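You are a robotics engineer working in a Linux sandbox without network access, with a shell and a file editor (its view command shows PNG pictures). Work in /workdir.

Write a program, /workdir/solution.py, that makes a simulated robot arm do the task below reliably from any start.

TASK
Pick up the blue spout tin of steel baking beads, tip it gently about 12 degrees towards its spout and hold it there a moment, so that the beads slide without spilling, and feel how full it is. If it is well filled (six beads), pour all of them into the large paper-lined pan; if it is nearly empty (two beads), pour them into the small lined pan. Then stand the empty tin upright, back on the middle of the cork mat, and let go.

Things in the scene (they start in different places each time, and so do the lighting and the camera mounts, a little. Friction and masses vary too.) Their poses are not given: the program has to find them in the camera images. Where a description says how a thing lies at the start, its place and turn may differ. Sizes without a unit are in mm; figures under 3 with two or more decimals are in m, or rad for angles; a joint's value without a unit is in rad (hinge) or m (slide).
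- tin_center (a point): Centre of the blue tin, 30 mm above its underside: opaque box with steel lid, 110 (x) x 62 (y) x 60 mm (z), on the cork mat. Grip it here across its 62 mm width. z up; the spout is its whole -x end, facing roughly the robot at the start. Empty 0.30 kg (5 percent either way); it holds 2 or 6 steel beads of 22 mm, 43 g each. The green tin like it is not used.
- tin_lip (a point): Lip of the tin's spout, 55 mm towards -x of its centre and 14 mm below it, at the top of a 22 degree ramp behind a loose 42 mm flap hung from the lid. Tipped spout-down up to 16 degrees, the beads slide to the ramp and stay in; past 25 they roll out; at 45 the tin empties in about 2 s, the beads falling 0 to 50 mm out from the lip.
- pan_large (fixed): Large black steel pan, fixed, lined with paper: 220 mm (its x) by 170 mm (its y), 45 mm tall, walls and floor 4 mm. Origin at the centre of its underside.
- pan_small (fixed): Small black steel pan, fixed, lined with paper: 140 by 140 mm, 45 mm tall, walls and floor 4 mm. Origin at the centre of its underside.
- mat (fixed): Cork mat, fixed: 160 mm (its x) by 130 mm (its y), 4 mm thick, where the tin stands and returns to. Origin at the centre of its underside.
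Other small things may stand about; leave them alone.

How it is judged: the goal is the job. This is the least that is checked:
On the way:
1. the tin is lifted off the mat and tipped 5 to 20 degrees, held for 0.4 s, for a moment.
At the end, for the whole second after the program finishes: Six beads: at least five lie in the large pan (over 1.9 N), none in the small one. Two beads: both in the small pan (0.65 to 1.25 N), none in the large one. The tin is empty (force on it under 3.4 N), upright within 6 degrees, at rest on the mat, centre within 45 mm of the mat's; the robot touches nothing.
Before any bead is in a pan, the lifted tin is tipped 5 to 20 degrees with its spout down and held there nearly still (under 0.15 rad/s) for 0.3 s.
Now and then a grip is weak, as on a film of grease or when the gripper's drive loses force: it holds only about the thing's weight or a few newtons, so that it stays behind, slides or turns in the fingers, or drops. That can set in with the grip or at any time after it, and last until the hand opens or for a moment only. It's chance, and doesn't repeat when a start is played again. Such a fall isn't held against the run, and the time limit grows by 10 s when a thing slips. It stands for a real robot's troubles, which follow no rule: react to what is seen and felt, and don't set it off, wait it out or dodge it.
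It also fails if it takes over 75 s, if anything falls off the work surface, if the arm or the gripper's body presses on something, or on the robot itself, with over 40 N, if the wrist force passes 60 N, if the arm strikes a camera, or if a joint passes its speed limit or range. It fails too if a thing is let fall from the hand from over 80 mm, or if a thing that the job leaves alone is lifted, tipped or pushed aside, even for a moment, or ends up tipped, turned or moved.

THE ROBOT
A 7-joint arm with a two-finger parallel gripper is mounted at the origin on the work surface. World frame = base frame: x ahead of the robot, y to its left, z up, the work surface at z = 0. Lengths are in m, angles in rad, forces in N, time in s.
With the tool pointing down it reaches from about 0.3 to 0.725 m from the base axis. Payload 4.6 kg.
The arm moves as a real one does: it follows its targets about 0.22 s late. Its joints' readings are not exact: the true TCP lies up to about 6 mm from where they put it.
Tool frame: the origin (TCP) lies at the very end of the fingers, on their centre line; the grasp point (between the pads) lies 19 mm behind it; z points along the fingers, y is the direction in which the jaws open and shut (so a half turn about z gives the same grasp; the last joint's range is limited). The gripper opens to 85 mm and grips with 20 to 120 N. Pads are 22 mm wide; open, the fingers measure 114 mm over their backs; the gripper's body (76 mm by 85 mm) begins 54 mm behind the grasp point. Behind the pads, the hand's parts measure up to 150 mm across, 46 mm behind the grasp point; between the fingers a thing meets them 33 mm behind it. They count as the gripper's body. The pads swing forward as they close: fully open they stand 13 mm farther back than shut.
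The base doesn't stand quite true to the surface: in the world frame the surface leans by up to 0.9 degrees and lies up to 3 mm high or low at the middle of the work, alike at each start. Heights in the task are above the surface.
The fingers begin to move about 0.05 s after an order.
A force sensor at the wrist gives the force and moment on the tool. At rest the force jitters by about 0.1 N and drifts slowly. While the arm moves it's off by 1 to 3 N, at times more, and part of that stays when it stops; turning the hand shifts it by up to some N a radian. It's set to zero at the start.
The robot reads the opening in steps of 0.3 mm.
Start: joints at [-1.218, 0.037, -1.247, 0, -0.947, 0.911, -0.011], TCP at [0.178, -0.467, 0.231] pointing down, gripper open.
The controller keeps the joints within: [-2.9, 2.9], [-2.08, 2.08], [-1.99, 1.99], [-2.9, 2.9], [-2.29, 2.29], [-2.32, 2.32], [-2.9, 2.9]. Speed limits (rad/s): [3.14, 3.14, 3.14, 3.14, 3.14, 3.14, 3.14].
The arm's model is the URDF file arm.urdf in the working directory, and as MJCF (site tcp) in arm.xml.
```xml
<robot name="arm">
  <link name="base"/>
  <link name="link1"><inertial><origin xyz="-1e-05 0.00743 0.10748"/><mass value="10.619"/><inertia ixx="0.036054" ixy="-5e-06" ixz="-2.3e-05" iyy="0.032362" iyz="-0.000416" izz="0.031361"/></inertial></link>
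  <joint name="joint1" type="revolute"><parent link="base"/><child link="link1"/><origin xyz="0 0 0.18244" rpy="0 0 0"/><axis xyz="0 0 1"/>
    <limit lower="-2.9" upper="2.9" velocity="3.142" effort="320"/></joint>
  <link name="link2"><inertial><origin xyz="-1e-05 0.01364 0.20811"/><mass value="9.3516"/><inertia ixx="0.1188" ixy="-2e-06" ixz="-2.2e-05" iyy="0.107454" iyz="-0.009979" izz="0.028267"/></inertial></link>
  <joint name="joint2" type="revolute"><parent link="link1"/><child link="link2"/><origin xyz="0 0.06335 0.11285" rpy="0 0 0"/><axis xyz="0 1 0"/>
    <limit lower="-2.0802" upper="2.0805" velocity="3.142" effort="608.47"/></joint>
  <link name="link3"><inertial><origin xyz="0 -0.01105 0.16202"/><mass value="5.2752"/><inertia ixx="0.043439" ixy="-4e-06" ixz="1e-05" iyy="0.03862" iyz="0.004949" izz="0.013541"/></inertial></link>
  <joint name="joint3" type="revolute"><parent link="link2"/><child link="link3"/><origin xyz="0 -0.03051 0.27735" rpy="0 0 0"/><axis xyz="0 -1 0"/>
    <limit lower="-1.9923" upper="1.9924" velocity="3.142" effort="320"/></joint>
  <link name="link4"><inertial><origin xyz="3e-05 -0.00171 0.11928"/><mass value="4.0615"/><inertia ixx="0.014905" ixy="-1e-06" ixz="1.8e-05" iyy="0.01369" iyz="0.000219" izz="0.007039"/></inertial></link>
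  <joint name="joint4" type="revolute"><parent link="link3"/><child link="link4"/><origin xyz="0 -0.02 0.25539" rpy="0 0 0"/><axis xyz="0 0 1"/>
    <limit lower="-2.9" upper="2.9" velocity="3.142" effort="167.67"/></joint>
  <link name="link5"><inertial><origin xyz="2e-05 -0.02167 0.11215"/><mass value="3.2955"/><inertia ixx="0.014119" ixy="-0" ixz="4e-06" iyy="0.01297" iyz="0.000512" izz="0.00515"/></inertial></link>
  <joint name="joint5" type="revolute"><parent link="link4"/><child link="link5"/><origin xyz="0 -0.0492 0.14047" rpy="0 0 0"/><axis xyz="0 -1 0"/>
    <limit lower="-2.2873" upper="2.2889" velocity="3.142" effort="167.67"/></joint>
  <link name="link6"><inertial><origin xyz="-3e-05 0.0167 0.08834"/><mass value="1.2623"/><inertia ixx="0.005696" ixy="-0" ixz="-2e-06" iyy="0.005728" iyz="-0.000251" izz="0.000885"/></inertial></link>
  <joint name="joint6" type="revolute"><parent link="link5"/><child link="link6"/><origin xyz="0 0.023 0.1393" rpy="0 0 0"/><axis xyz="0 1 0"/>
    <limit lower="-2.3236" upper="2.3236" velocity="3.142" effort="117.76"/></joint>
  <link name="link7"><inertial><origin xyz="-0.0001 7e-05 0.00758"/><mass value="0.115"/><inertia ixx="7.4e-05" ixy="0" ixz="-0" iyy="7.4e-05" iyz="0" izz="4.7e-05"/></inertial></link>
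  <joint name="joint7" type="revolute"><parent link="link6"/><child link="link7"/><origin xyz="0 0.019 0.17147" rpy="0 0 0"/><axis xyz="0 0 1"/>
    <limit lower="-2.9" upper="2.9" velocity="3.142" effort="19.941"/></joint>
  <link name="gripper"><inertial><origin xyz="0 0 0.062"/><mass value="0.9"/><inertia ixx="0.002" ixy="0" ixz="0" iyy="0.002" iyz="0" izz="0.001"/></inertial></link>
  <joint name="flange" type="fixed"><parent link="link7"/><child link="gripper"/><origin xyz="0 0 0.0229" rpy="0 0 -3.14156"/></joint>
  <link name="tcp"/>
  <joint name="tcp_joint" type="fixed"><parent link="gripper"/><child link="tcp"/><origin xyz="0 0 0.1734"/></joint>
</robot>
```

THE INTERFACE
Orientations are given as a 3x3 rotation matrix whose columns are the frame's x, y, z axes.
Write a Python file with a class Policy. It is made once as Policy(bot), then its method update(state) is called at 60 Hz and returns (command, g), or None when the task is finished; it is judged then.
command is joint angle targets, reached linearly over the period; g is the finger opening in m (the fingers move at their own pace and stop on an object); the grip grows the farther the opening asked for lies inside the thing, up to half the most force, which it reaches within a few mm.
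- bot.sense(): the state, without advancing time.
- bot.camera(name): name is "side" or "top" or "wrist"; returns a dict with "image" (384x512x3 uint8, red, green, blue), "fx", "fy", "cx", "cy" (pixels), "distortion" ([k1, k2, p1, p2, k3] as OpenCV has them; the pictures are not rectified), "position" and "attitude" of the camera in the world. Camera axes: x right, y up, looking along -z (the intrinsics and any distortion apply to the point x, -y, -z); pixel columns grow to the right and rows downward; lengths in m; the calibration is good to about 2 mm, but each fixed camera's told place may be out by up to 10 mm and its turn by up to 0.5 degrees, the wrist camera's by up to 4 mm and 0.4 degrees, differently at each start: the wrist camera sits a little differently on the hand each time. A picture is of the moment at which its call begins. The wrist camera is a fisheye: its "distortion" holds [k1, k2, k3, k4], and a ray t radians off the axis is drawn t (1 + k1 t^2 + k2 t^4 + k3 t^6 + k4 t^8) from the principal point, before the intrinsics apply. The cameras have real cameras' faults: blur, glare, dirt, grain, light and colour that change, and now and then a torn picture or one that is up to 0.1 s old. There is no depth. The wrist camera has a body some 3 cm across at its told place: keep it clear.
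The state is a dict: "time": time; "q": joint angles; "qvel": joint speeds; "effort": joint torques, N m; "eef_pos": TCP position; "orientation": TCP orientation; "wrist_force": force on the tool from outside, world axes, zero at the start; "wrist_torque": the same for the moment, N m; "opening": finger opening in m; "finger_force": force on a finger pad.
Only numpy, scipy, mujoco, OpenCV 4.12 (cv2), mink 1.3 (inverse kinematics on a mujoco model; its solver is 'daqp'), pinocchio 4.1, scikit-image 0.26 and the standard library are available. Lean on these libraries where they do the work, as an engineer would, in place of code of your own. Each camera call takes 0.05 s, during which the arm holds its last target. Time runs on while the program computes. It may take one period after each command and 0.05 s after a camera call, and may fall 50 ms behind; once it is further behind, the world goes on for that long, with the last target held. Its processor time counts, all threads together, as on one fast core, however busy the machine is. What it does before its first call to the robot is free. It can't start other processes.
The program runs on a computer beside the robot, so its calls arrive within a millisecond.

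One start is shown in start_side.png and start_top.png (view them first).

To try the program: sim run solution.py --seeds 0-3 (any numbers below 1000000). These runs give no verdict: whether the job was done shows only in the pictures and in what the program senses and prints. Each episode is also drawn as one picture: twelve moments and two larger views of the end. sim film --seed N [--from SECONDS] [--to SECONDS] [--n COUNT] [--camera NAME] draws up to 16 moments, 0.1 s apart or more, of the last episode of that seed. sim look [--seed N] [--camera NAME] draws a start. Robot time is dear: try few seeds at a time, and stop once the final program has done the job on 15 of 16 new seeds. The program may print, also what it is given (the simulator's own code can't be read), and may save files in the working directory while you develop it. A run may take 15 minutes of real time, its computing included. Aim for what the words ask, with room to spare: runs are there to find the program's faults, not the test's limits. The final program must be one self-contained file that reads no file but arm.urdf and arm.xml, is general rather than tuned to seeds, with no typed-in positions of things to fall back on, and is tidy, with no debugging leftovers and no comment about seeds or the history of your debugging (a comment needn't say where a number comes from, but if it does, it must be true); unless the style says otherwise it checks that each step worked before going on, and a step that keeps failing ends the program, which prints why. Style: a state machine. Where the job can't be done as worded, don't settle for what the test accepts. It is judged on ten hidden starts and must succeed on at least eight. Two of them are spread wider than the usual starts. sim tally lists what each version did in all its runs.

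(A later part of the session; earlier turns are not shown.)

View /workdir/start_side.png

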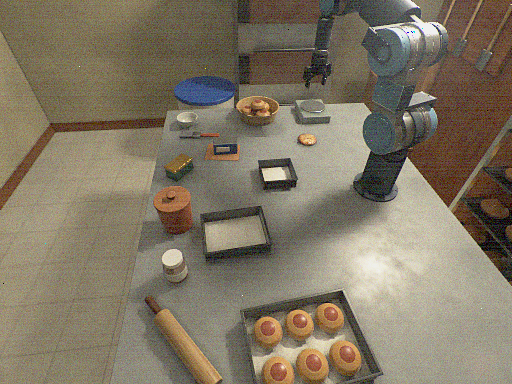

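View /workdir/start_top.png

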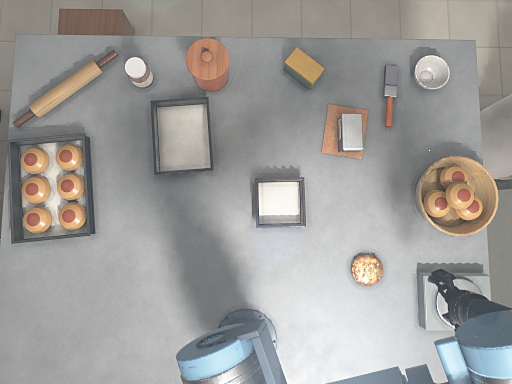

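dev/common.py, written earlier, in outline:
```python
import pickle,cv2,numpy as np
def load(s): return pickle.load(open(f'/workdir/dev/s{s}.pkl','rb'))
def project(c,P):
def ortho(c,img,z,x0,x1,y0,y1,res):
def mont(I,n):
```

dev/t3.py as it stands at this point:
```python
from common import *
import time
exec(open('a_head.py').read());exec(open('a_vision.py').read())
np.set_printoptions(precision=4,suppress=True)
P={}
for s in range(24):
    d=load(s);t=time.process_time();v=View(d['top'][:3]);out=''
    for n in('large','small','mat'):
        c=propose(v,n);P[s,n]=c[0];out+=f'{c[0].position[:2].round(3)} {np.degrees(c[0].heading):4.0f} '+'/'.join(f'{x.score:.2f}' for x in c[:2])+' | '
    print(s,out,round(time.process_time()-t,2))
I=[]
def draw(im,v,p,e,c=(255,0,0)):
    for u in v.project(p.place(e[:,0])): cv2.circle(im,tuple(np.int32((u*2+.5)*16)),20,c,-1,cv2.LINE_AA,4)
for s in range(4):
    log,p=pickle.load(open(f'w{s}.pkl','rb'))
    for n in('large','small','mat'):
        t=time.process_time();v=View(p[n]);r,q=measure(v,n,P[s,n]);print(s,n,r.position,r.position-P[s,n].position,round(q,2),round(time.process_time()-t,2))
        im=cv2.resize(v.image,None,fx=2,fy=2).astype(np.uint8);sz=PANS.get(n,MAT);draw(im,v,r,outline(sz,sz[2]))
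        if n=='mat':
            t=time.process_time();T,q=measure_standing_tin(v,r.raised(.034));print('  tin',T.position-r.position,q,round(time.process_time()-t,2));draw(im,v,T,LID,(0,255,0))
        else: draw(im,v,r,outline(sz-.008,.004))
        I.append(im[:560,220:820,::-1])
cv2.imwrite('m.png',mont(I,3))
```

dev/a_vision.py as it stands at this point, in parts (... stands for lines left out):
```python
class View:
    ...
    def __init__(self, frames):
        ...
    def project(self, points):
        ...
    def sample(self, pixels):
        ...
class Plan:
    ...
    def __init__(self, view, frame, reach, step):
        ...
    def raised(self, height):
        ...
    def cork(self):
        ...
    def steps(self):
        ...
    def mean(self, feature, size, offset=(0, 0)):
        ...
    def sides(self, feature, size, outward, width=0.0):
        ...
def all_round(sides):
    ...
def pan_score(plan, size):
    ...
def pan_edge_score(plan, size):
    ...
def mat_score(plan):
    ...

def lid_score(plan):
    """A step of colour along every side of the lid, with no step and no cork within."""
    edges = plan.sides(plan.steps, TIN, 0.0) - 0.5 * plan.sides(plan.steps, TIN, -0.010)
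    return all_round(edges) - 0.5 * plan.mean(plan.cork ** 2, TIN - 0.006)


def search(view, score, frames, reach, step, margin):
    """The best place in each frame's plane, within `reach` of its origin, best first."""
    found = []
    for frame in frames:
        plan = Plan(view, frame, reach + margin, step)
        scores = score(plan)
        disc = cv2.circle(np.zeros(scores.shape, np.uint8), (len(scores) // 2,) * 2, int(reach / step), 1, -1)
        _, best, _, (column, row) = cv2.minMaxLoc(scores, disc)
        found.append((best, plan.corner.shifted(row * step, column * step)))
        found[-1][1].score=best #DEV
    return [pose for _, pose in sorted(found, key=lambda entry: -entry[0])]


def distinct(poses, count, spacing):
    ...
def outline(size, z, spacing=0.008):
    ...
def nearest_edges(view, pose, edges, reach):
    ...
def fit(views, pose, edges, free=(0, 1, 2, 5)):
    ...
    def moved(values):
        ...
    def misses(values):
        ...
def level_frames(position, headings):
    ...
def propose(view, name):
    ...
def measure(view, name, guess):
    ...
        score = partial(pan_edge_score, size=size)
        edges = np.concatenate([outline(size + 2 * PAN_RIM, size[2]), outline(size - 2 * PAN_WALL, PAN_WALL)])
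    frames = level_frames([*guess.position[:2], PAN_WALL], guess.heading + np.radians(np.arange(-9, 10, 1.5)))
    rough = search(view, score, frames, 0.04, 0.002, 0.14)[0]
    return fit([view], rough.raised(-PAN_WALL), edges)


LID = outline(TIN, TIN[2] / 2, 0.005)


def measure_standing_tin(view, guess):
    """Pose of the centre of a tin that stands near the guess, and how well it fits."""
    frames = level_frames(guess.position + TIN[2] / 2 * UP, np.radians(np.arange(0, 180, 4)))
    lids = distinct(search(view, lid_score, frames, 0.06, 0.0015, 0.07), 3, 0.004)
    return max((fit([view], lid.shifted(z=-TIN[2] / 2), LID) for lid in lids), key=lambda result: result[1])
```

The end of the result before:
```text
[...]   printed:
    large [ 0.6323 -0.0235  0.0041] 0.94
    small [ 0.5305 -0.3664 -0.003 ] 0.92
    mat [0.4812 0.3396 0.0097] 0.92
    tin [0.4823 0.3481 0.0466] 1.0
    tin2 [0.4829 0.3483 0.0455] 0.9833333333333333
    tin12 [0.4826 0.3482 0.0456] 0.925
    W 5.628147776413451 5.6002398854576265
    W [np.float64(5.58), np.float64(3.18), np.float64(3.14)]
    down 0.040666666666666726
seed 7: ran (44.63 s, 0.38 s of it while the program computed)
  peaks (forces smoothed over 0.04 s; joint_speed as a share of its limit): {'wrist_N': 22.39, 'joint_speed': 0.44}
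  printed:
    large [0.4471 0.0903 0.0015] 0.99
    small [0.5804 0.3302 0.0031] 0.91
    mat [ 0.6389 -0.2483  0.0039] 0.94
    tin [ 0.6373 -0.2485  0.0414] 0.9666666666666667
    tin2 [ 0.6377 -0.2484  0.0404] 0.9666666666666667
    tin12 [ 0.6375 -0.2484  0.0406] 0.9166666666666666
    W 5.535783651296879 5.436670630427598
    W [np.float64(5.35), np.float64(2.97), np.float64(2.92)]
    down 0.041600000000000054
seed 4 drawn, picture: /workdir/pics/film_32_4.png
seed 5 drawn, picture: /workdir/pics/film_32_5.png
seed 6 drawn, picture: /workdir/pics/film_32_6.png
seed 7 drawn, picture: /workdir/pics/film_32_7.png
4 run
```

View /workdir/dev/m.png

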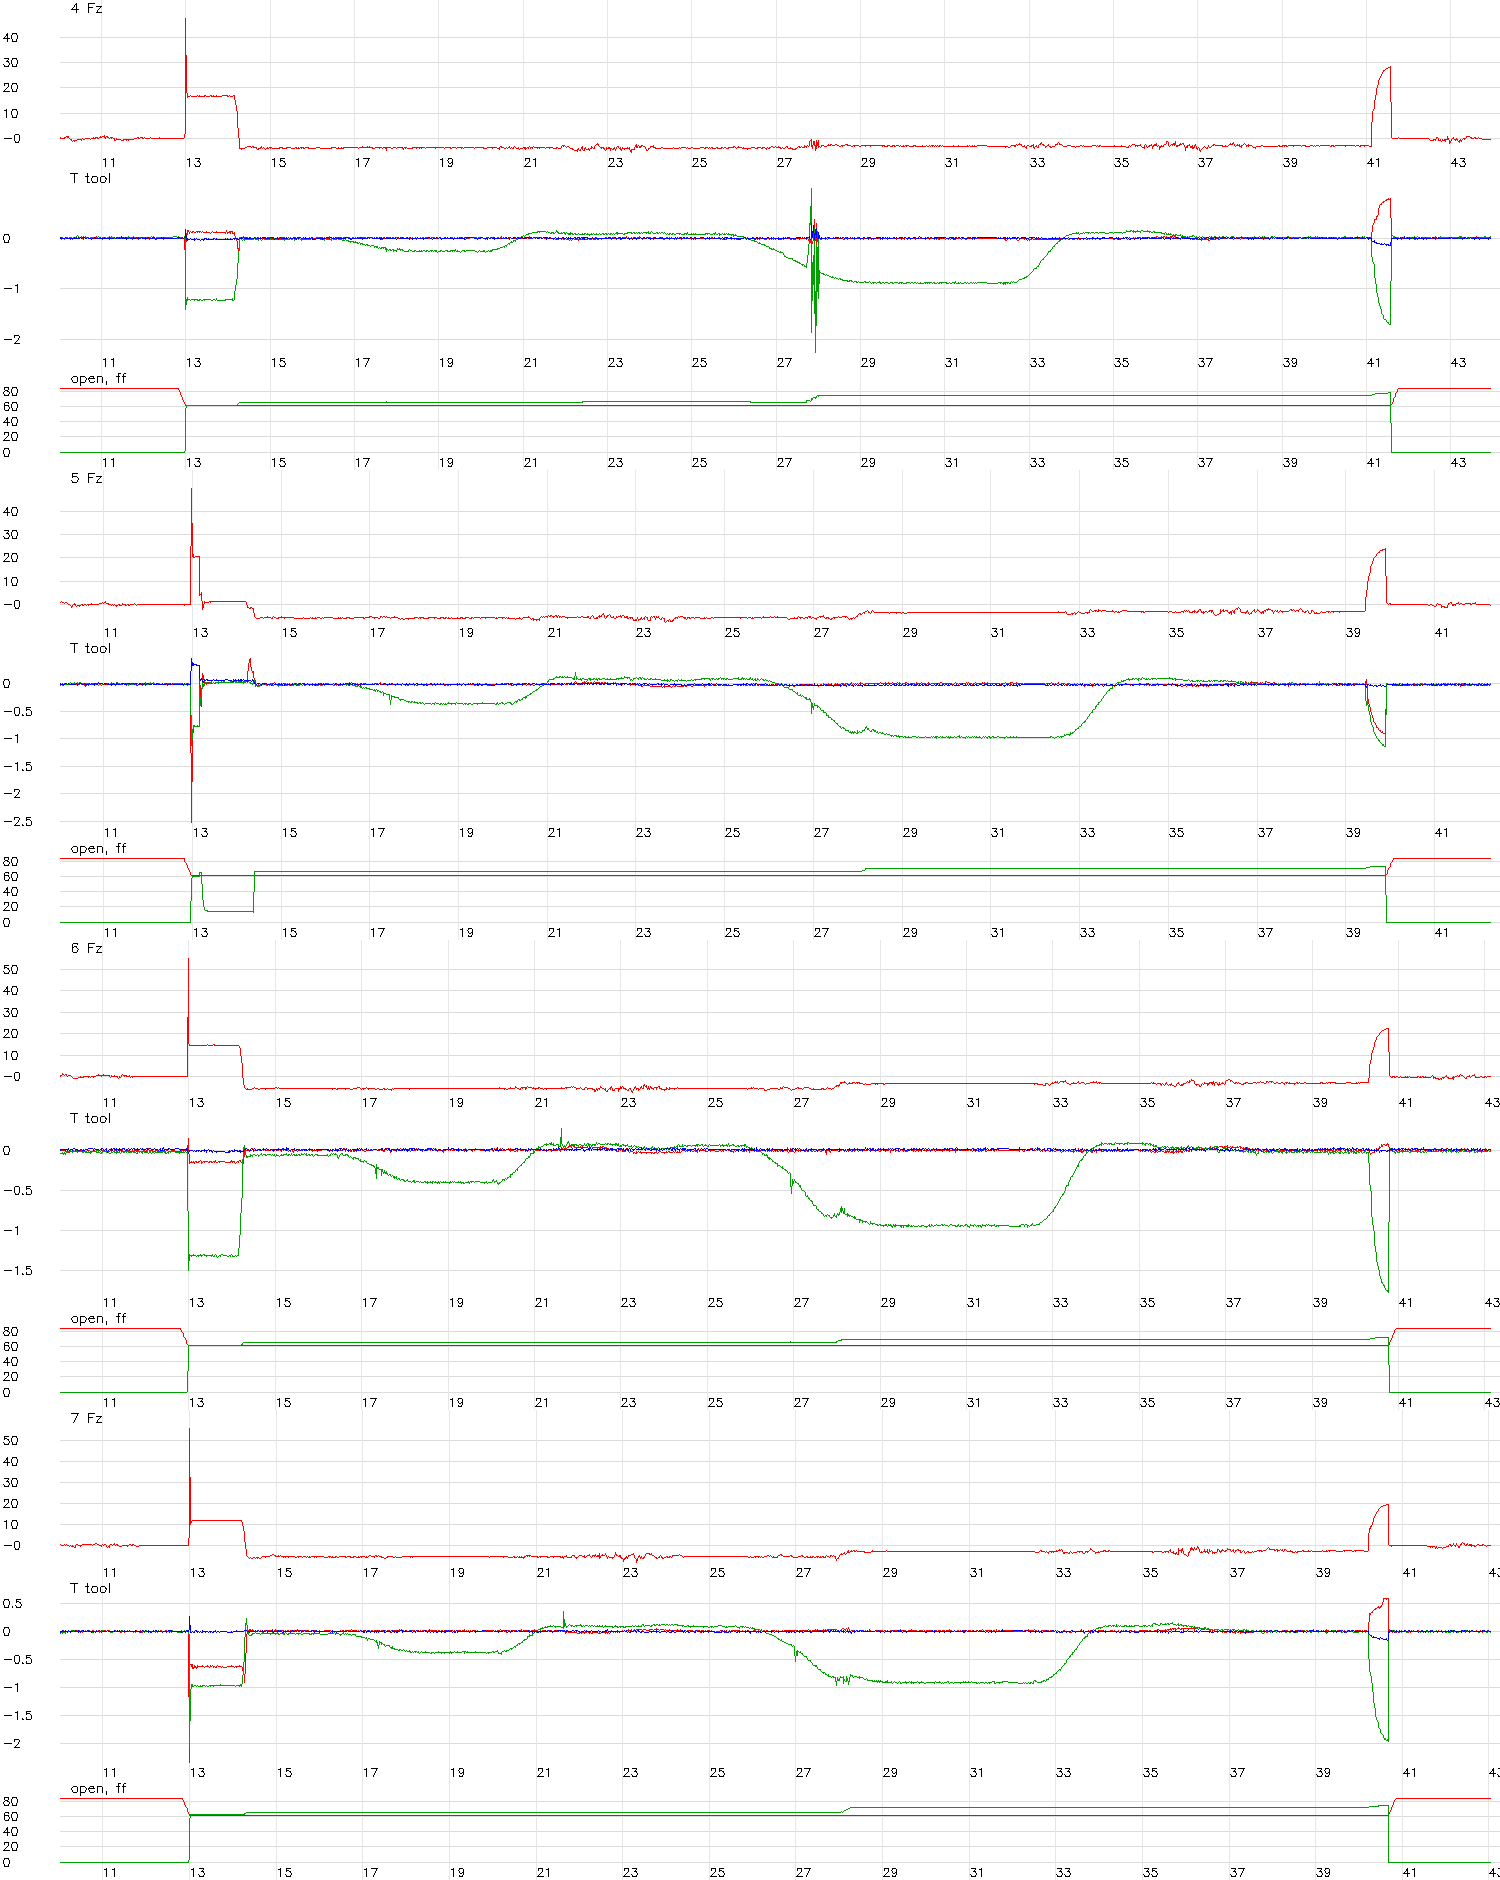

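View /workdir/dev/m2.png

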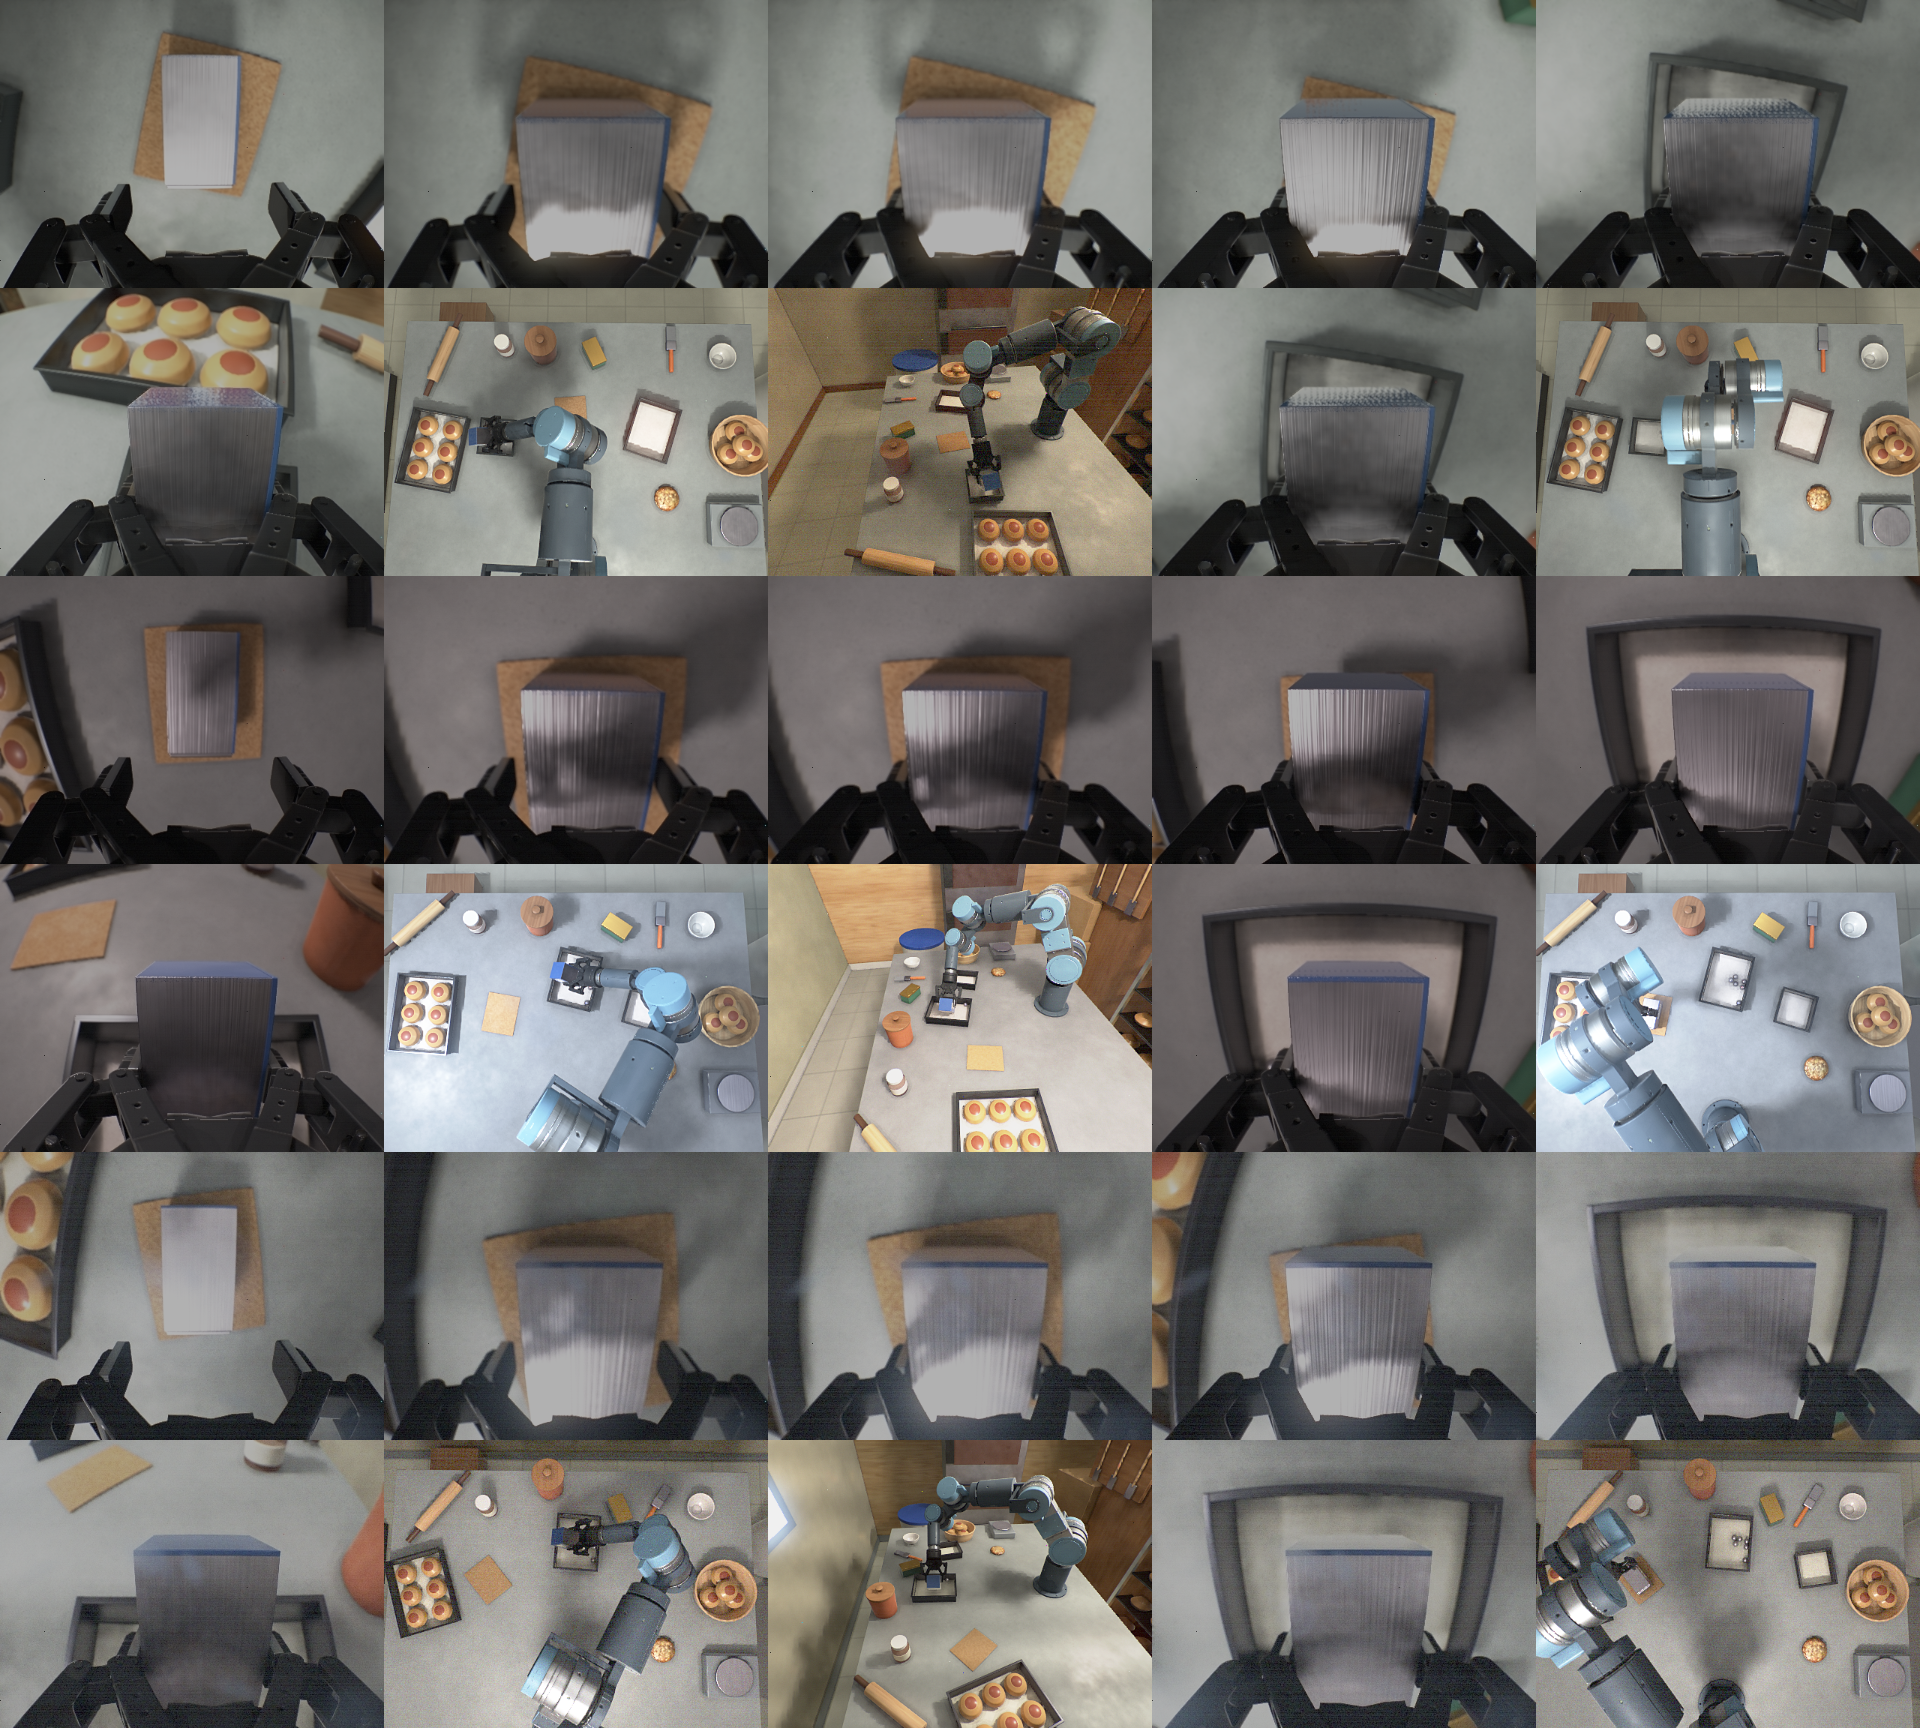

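```bash
cd /workdir; sim film --seed 4 --from 27.4 --to 28.5 --n 12 --camera side; cd dev; python - <<'E'
from common import *
I=[]
for s,a,b in((4,27,29),(5,12.5,15)):
    log,p=pickle.load(open(f'r{s}.pkl','rb'));log=[l for l in log if a<l['time']<b];g=lambda k:np.array([l[k] for l in log]);t=g('time')
    I+=[plot(t,g('wrist_force'),f'{s} F',h=200),plot(t,g('wrist_torque'),'T',h=170),plot(t,g('qvel'),'qvel',h=200),plot(t,g('finger_force'),'ff',h=100),plot(t,g('opening')*1e3,'o',h=80)]
cv2.imwrite('m.png',np.vstack(I))
E
```

View /workdir/dev/m.png

```text
picture: /workdir/pics/part_0_4.png
```

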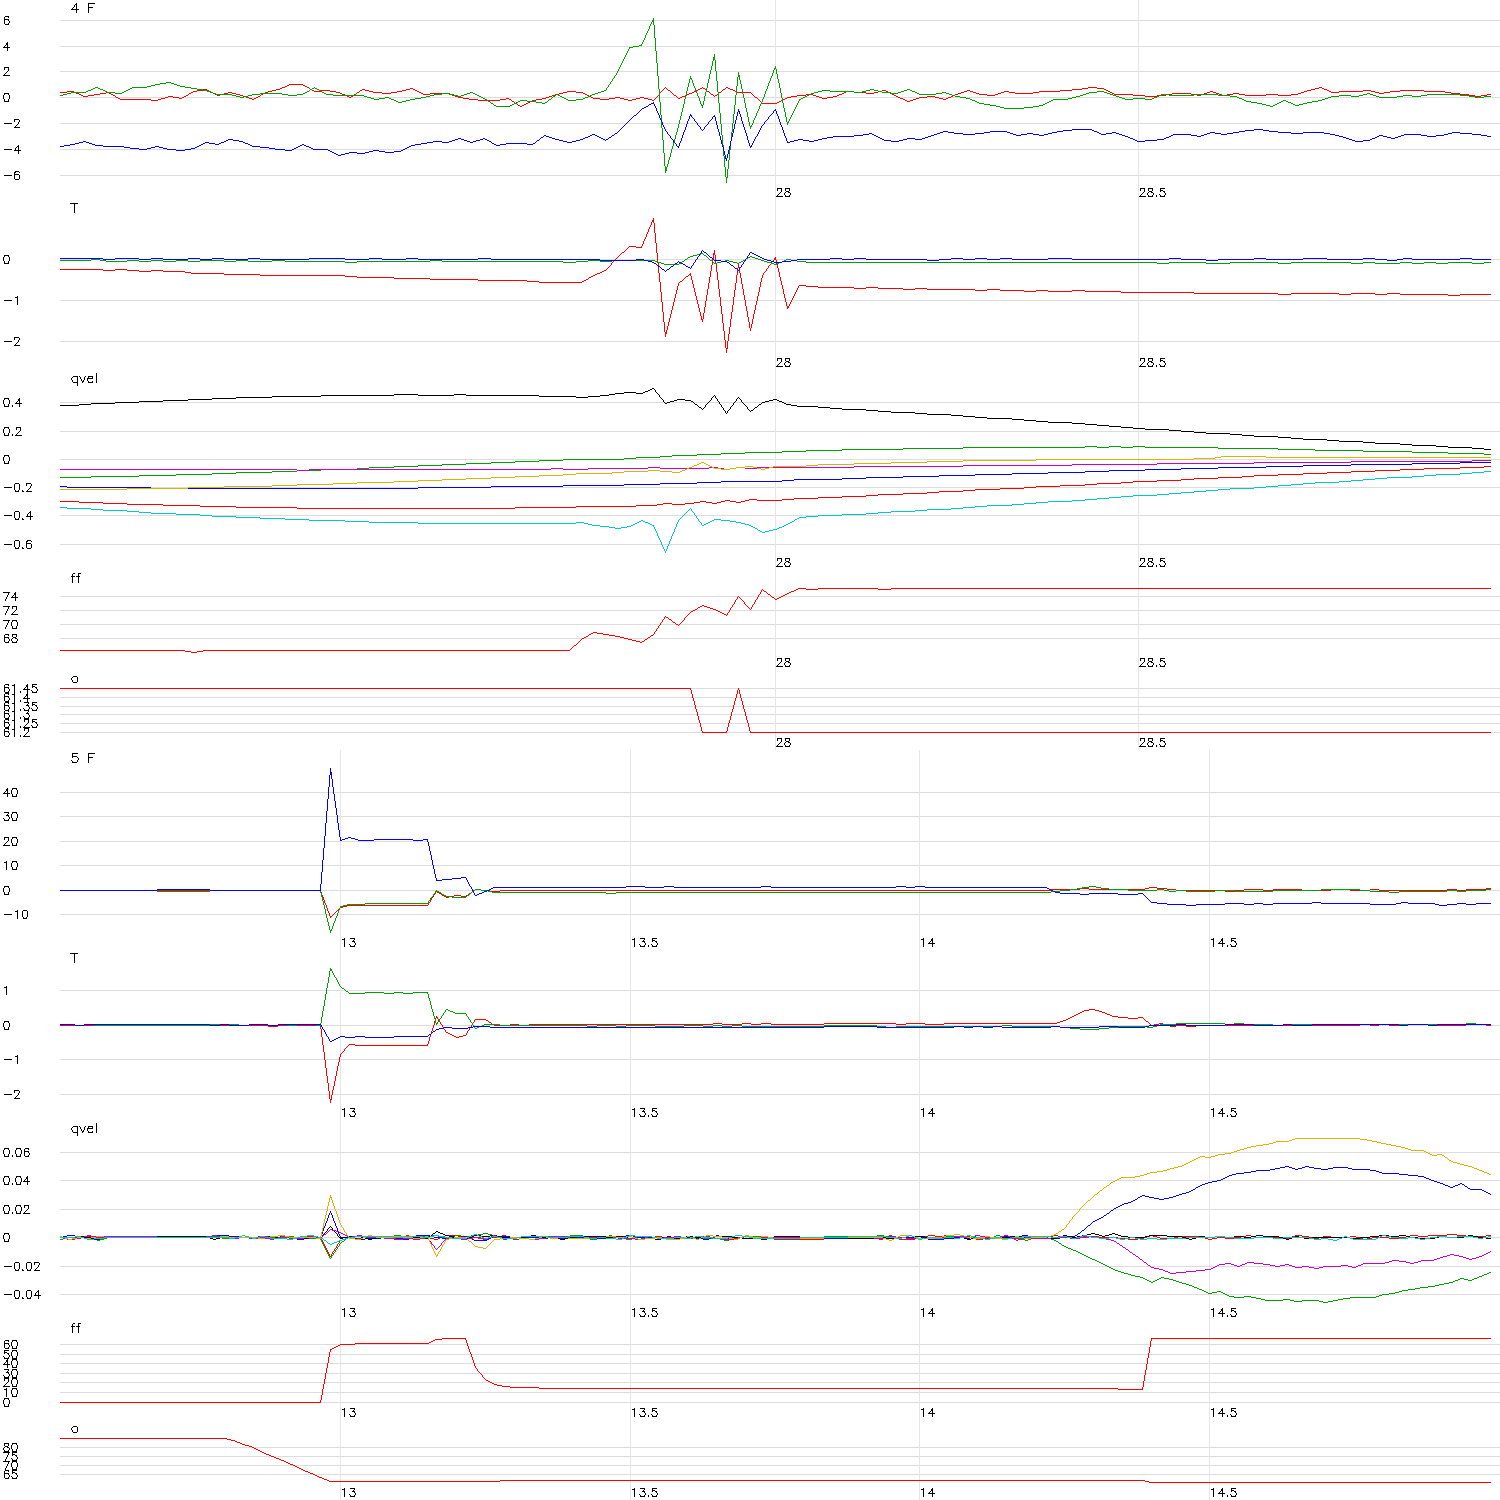

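View /workdir/pics/part_0_4.png

View /workdir/pics/film_32_4.png

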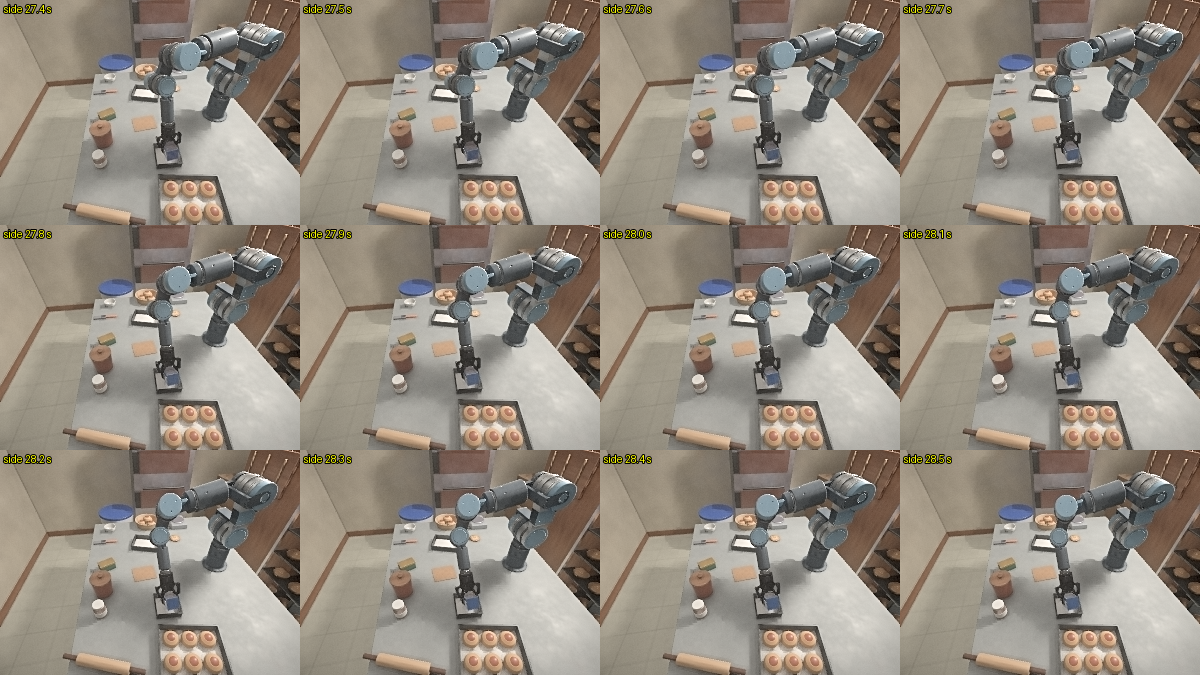

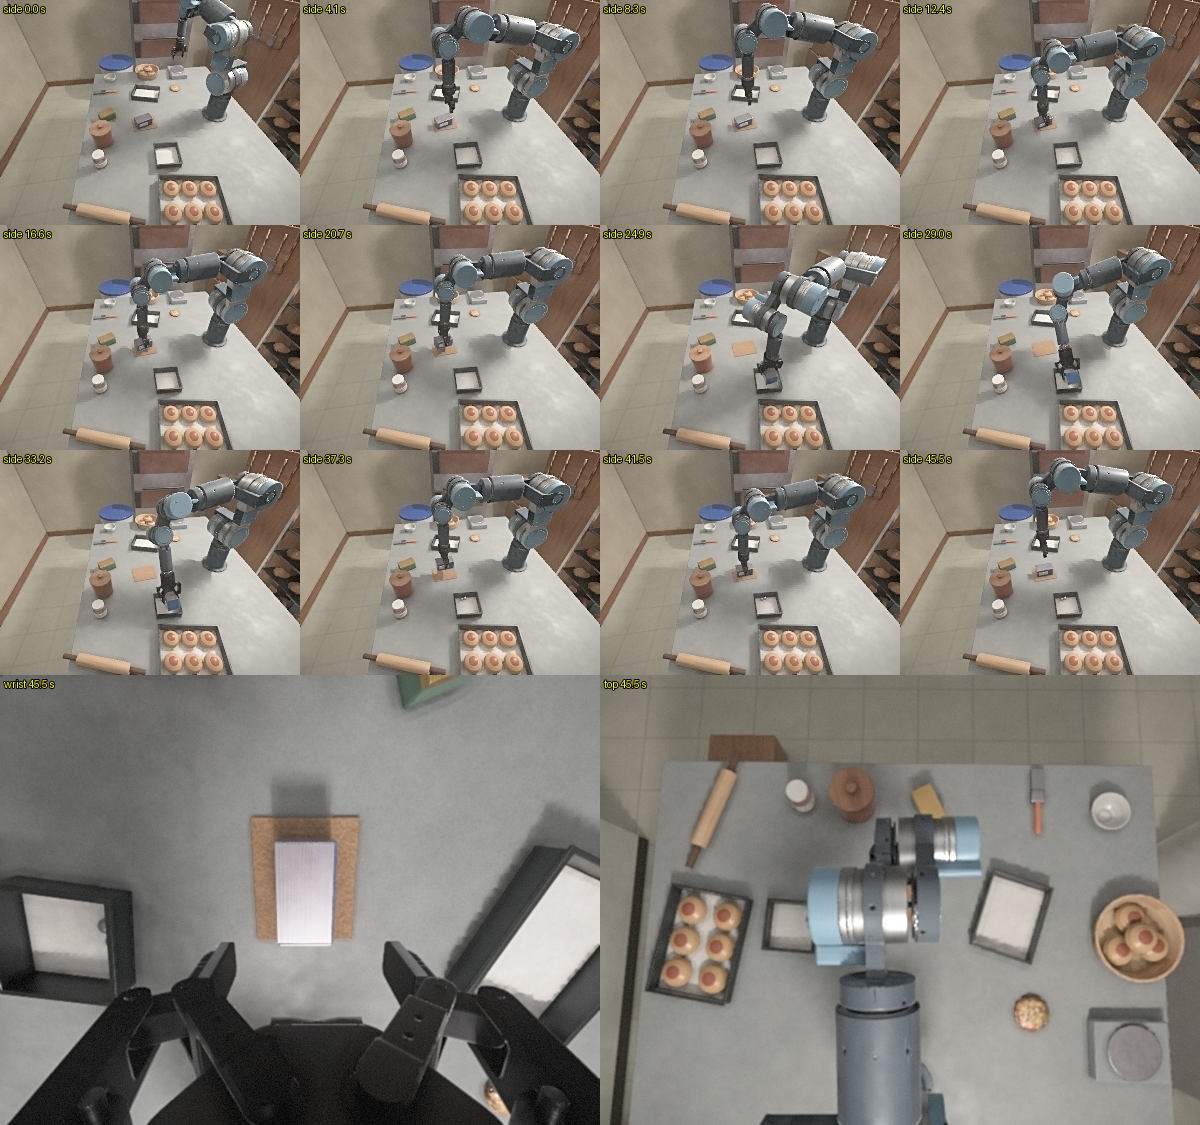

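```bash
cd /workdir/dev; python - <<'E'
s=open('a_vision.py').read()
s=s[:s.index("LID = outline")]
s=s.replace('''def search(view''','''def lid_end_score(plan):
    """The same for the part of the lid that the wrist camera sees of a held tin."""
    return all_round(plan.sides(plan.steps, LID_END, 0.0)[[0, 2, 3]])


def search(view''')
s+='''LID = outline(TIN, TIN[2] / 2, 0.005)
LID_END = np.array([0.04, TIN[1]])
BACK_FACE = outline(TIN[::-1], TIN[0] / 2, 0.005) @ turn("y", np.pi / 2).T
HELD_EDGES = np.concatenate([BACK_FACE, LID[np.abs(LID[:, 0, 0] - (TIN[0] - LID_END[0]) / 2) < LID_END[0] / 2 - 0.001]])


def best_fit(fits):
    return max(fits, key=lambda result: result[1])


def measure_standing_tin(view, guess):
    """Pose of the centre of a tin that stands near the guess, and how well it fits."""
    frames = level_frames(guess.position + TIN[2] / 2 * UP, np.radians(np.arange(0, 180, 4)))
    lids = distinct(search(view, lid_score, frames, 0.06, 0.0015, 0.07), 3, 0.004)
    return best_fit(fit([view], lid.shifted(z=-TIN[2] / 2), LID) for lid in lids)


def measure_held_tin(view, hand, expected):
    """Pose of the tin between the fingers, and how well it fits."""
    free = (0, 1, 2, 4)
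    tin, quality = fit([view], expected, HELD_EDGES, free)
    if quality > 0.85:
        return tin, quality
    to_end = Pose(np.array([(TIN[0] - LID_END[0]) / 2, 0, TIN[2] / 2]))
    frames = [hand @ Pose.at(-sunk * UP, 0, tip) @ to_end
              for sunk in np.arange(0, 0.046, 0.005) for tip in np.radians(np.arange(-40, 41, 5))]
    ends = search(view, lid_end_score, frames, 0.025, 0.0015, 0.035)[:8]
    other, other_quality = best_fit(fit([view], end @ to_end.inverse(), HELD_EDGES, free) for end in ends)
    return (other, other_quality) if other_quality > quality + 0.1 else (tin, quality)

'''
open('a_vision.py','w').write(s)
E
cat > t4.py <<'E'
from common import *
import time
for f in('a_head','a_vision','a_arm'): exec(open(f+'.py').read())
np.set_printoptions(precision=1,suppress=True)
def draw(im,v,p,e,c=(255,0,0)):
    for u in v.project(p.place(e[:,0])): cv2.circle(im,tuple(np.int32(u*16)),20,c,-1,cv2.LINE_AA,4)
I=[]
for s in range(4,8):
    log,p=pickle.load(open(f'r{s}.pkl','rb'))
    d=load(s);c=d['wrist'][0];cam=(Pose(d['st']['eef_pos'],d['st']['orientation'])@Arm.TCP.inverse()).inverse()@Pose(c['position'],c['attitude'])
    held=Pose(-.006*UP)
    for n in('held','lift','tilt','over','pour','after'):
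        v=View(p[n]);hand=Pose(p[n][-1]['position'],p[n][-1]['attitude'])@cam.inverse();t=time.process_time()
        T,q=measure_held_tin(v,hand,hand@held);held=hand.inverse()@T;t=time.process_time()-t
        out=''
        for w in(Pose.at([0,0,-.012],0),Pose.at([.012,0,0],0),Pose.at([0,0,0],0,.2),Pose.at([0,0,.01],0,-.2)):
            T2,q2=measure_held_tin(v,hand,T@w);g=T.gap(T2);out+=f' | {g[0]*1e3:.1f} {np.degrees(g[1]):.1f} {q2:.2f}'
        print(s,n,held.position*1e3,round(np.degrees(held.tip),1),round(q,2),round(t,2),out)
        im=v.image.astype(np.uint8);draw(im,v,T,HELD_EDGES);I.append(im[80:340,130:430,::-1])
cv2.imwrite('m.png',mont(I,6))
E
python t4.py
```

View /workdir/dev/m.png

```text
4 held [ 1.5  0.1 -1.3] 0.5 0.89 0.01  | 4.6 0.1 0.94 | 9.2 11.9 0.93 | 9.2 11.9 0.93 | 9.2 11.9 0.93
4 lift [ 1.7  0.  -1.4] 0.8 1.0 0.01  | 0.0 0.0 1.00 | 0.0 0.0 1.00 | 0.0 0.0 1.00 | 0.0 0.0 1.00
4 tilt [ 1.6 -0.2 -1.8] 0.8 0.96 0.01  | 4.9 0.4 0.94 | 4.9 0.3 0.96 | 4.9 0.3 0.96 | 4.9 0.3 0.96
4 over [ 1.7  0.1 -1.1] 0.5 0.98 0.01  | 3.8 1.2 0.94 | 3.8 1.2 0.94 | 3.8 1.2 0.94 | 3.8 1.2 0.94
4 pour [ 1.3  0.  -0.7] 0.5 0.96 0.01  | 7.6 1.9 0.94 | 0.1 0.0 0.96 | 0.1 0.0 0.96 | 0.1 0.0 0.96
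4 after [ 1.4  0.  -0.7] 0.2 1.0 0.01  | 8.4 1.0 0.81 | 4.0 0.1 0.89 | 4.0 0.1 0.89 | 4.0 0.1 0.89
5 held [ 1.5 -1.  -8.6] 0.3 1.0 0.01  | 3.7 0.0 0.98 | 0.1 0.0 1.00 | 0.1 0.0 1.00 | 0.1 0.0 1.00
5 lift [  1.7  -1.1 -11.3] 0.5 0.96 0.01  | 3.9 0.3 0.89 | 0.0 0.0 0.98 | 0.0 0.0 0.98 | 0.0 0.0 0.98
5 tilt [  1.6  -1.1 -10.9] 0.2 1.0 0.01  | 3.8 0.2 0.85 | 0.0 0.0 1.00 | 0.0 0.0 1.00 | 0.0 0.0 1.00
5 over [  1.5  -1.  -10.8] 0.3 0.96 0.01  | 4.8 0.2 0.91 | 13.9 0.8 0.67 | 0.1 0.2 1.00 | 10.3 17.0 0.54
5 pour [  1.1  -0.9 -10.9] 0.1 1.0 0.01  | 5.3 0.5 0.96 | 0.2 0.1 1.00 | 0.4 1.1 0.89 | 0.2 0.1 1.00
5 after [  1.5  -1.  -11. ] -0.2 0.94 0.01  | 4.6 0.2 0.89 | 0.0 0.1 0.94 | 1.1 2.3 0.85 | 0.0 0.1 0.94
6 held [ 2.7 -0.9 -9.2] 2.4 0.8 0.13  | 1.4 2.4 0.98 | 10.9 13.1 0.89 | 10.9 13.1 0.89 | 10.9 13.1 0.89
6 lift [-3.5 -2.   3.5] -10.8 0.94 0.14  | 4.8 0.0 0.93 | 0.0 0.0 0.94 | 0.0 0.0 0.94 | 0.0 0.0 0.94
6 tilt [-4.  -1.7  1.5] -10.8 0.91 0.01  | 2.8 0.0 0.93 | 1.0 0.0 0.91 | 1.0 0.0 0.91 | 1.0 0.0 0.91
6 over [-4.2 -1.2 -0.3] -10.7 0.91 0.01  | 3.4 0.0 0.93 | 0.1 0.0 0.91 | 0.1 0.0 0.91 | 0.1 0.0 0.91
6 pour [-4.2 -1.1  0.4] -10.8 0.87 0.01  | 1.5 0.0 0.89 | 11.0 10.6 0.98 | 11.0 10.7 1.00 | 11.0 10.7 1.00
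6 after [-4.1 -1.2 -0.6] -10.6 0.89 0.01  | 1.9 0.0 0.89 | 0.1 0.1 0.89 | 0.1 0.1 0.89 | 0.1 0.1 0.89
7 held [ 1.5  1.1 -8.7] -0.1 1.0 0.01  | 4.4 0.3 0.91 | 4.8 6.6 0.69 | 4.8 6.6 0.69 | 4.8 6.6 0.69
7 lift [ 1.4  1.1 -8.9] -0.1 1.0 0.01  | 4.5 0.4 0.87 | 0.1 0.0 1.00 | 0.1 0.0 1.00 | 0.1 0.0 1.00
7 tilt [ 1.4  1.1 -8.9] -0.1 1.0 0.01  | 4.8 0.3 0.91 | 0.0 0.0 1.00 | 0.2 0.6 0.98 | 0.0 0.0 1.00
7 over [ 1.2  1.2 -8.4] -0.2 1.0 0.01  | 5.6 0.6 0.87 | 4.5 0.5 0.87 | 4.5 0.5 0.87 | 4.5 0.5 0.87
7 pour [ 1.5  1.2 -8.1] 0.3 1.0 0.01  | 5.7 0.3 0.96 | 0.1 0.1 0.96 | 0.0 0.0 1.00 | 0.1 0.1 0.96
7 after [ 1.1  1.1 -9. ] -0.1 0.98 0.01  | 5.0 0.5 0.87 | 0.1 0.0 0.98 | 0.1 0.0 0.98 | 0.1 0.0 0.98
```

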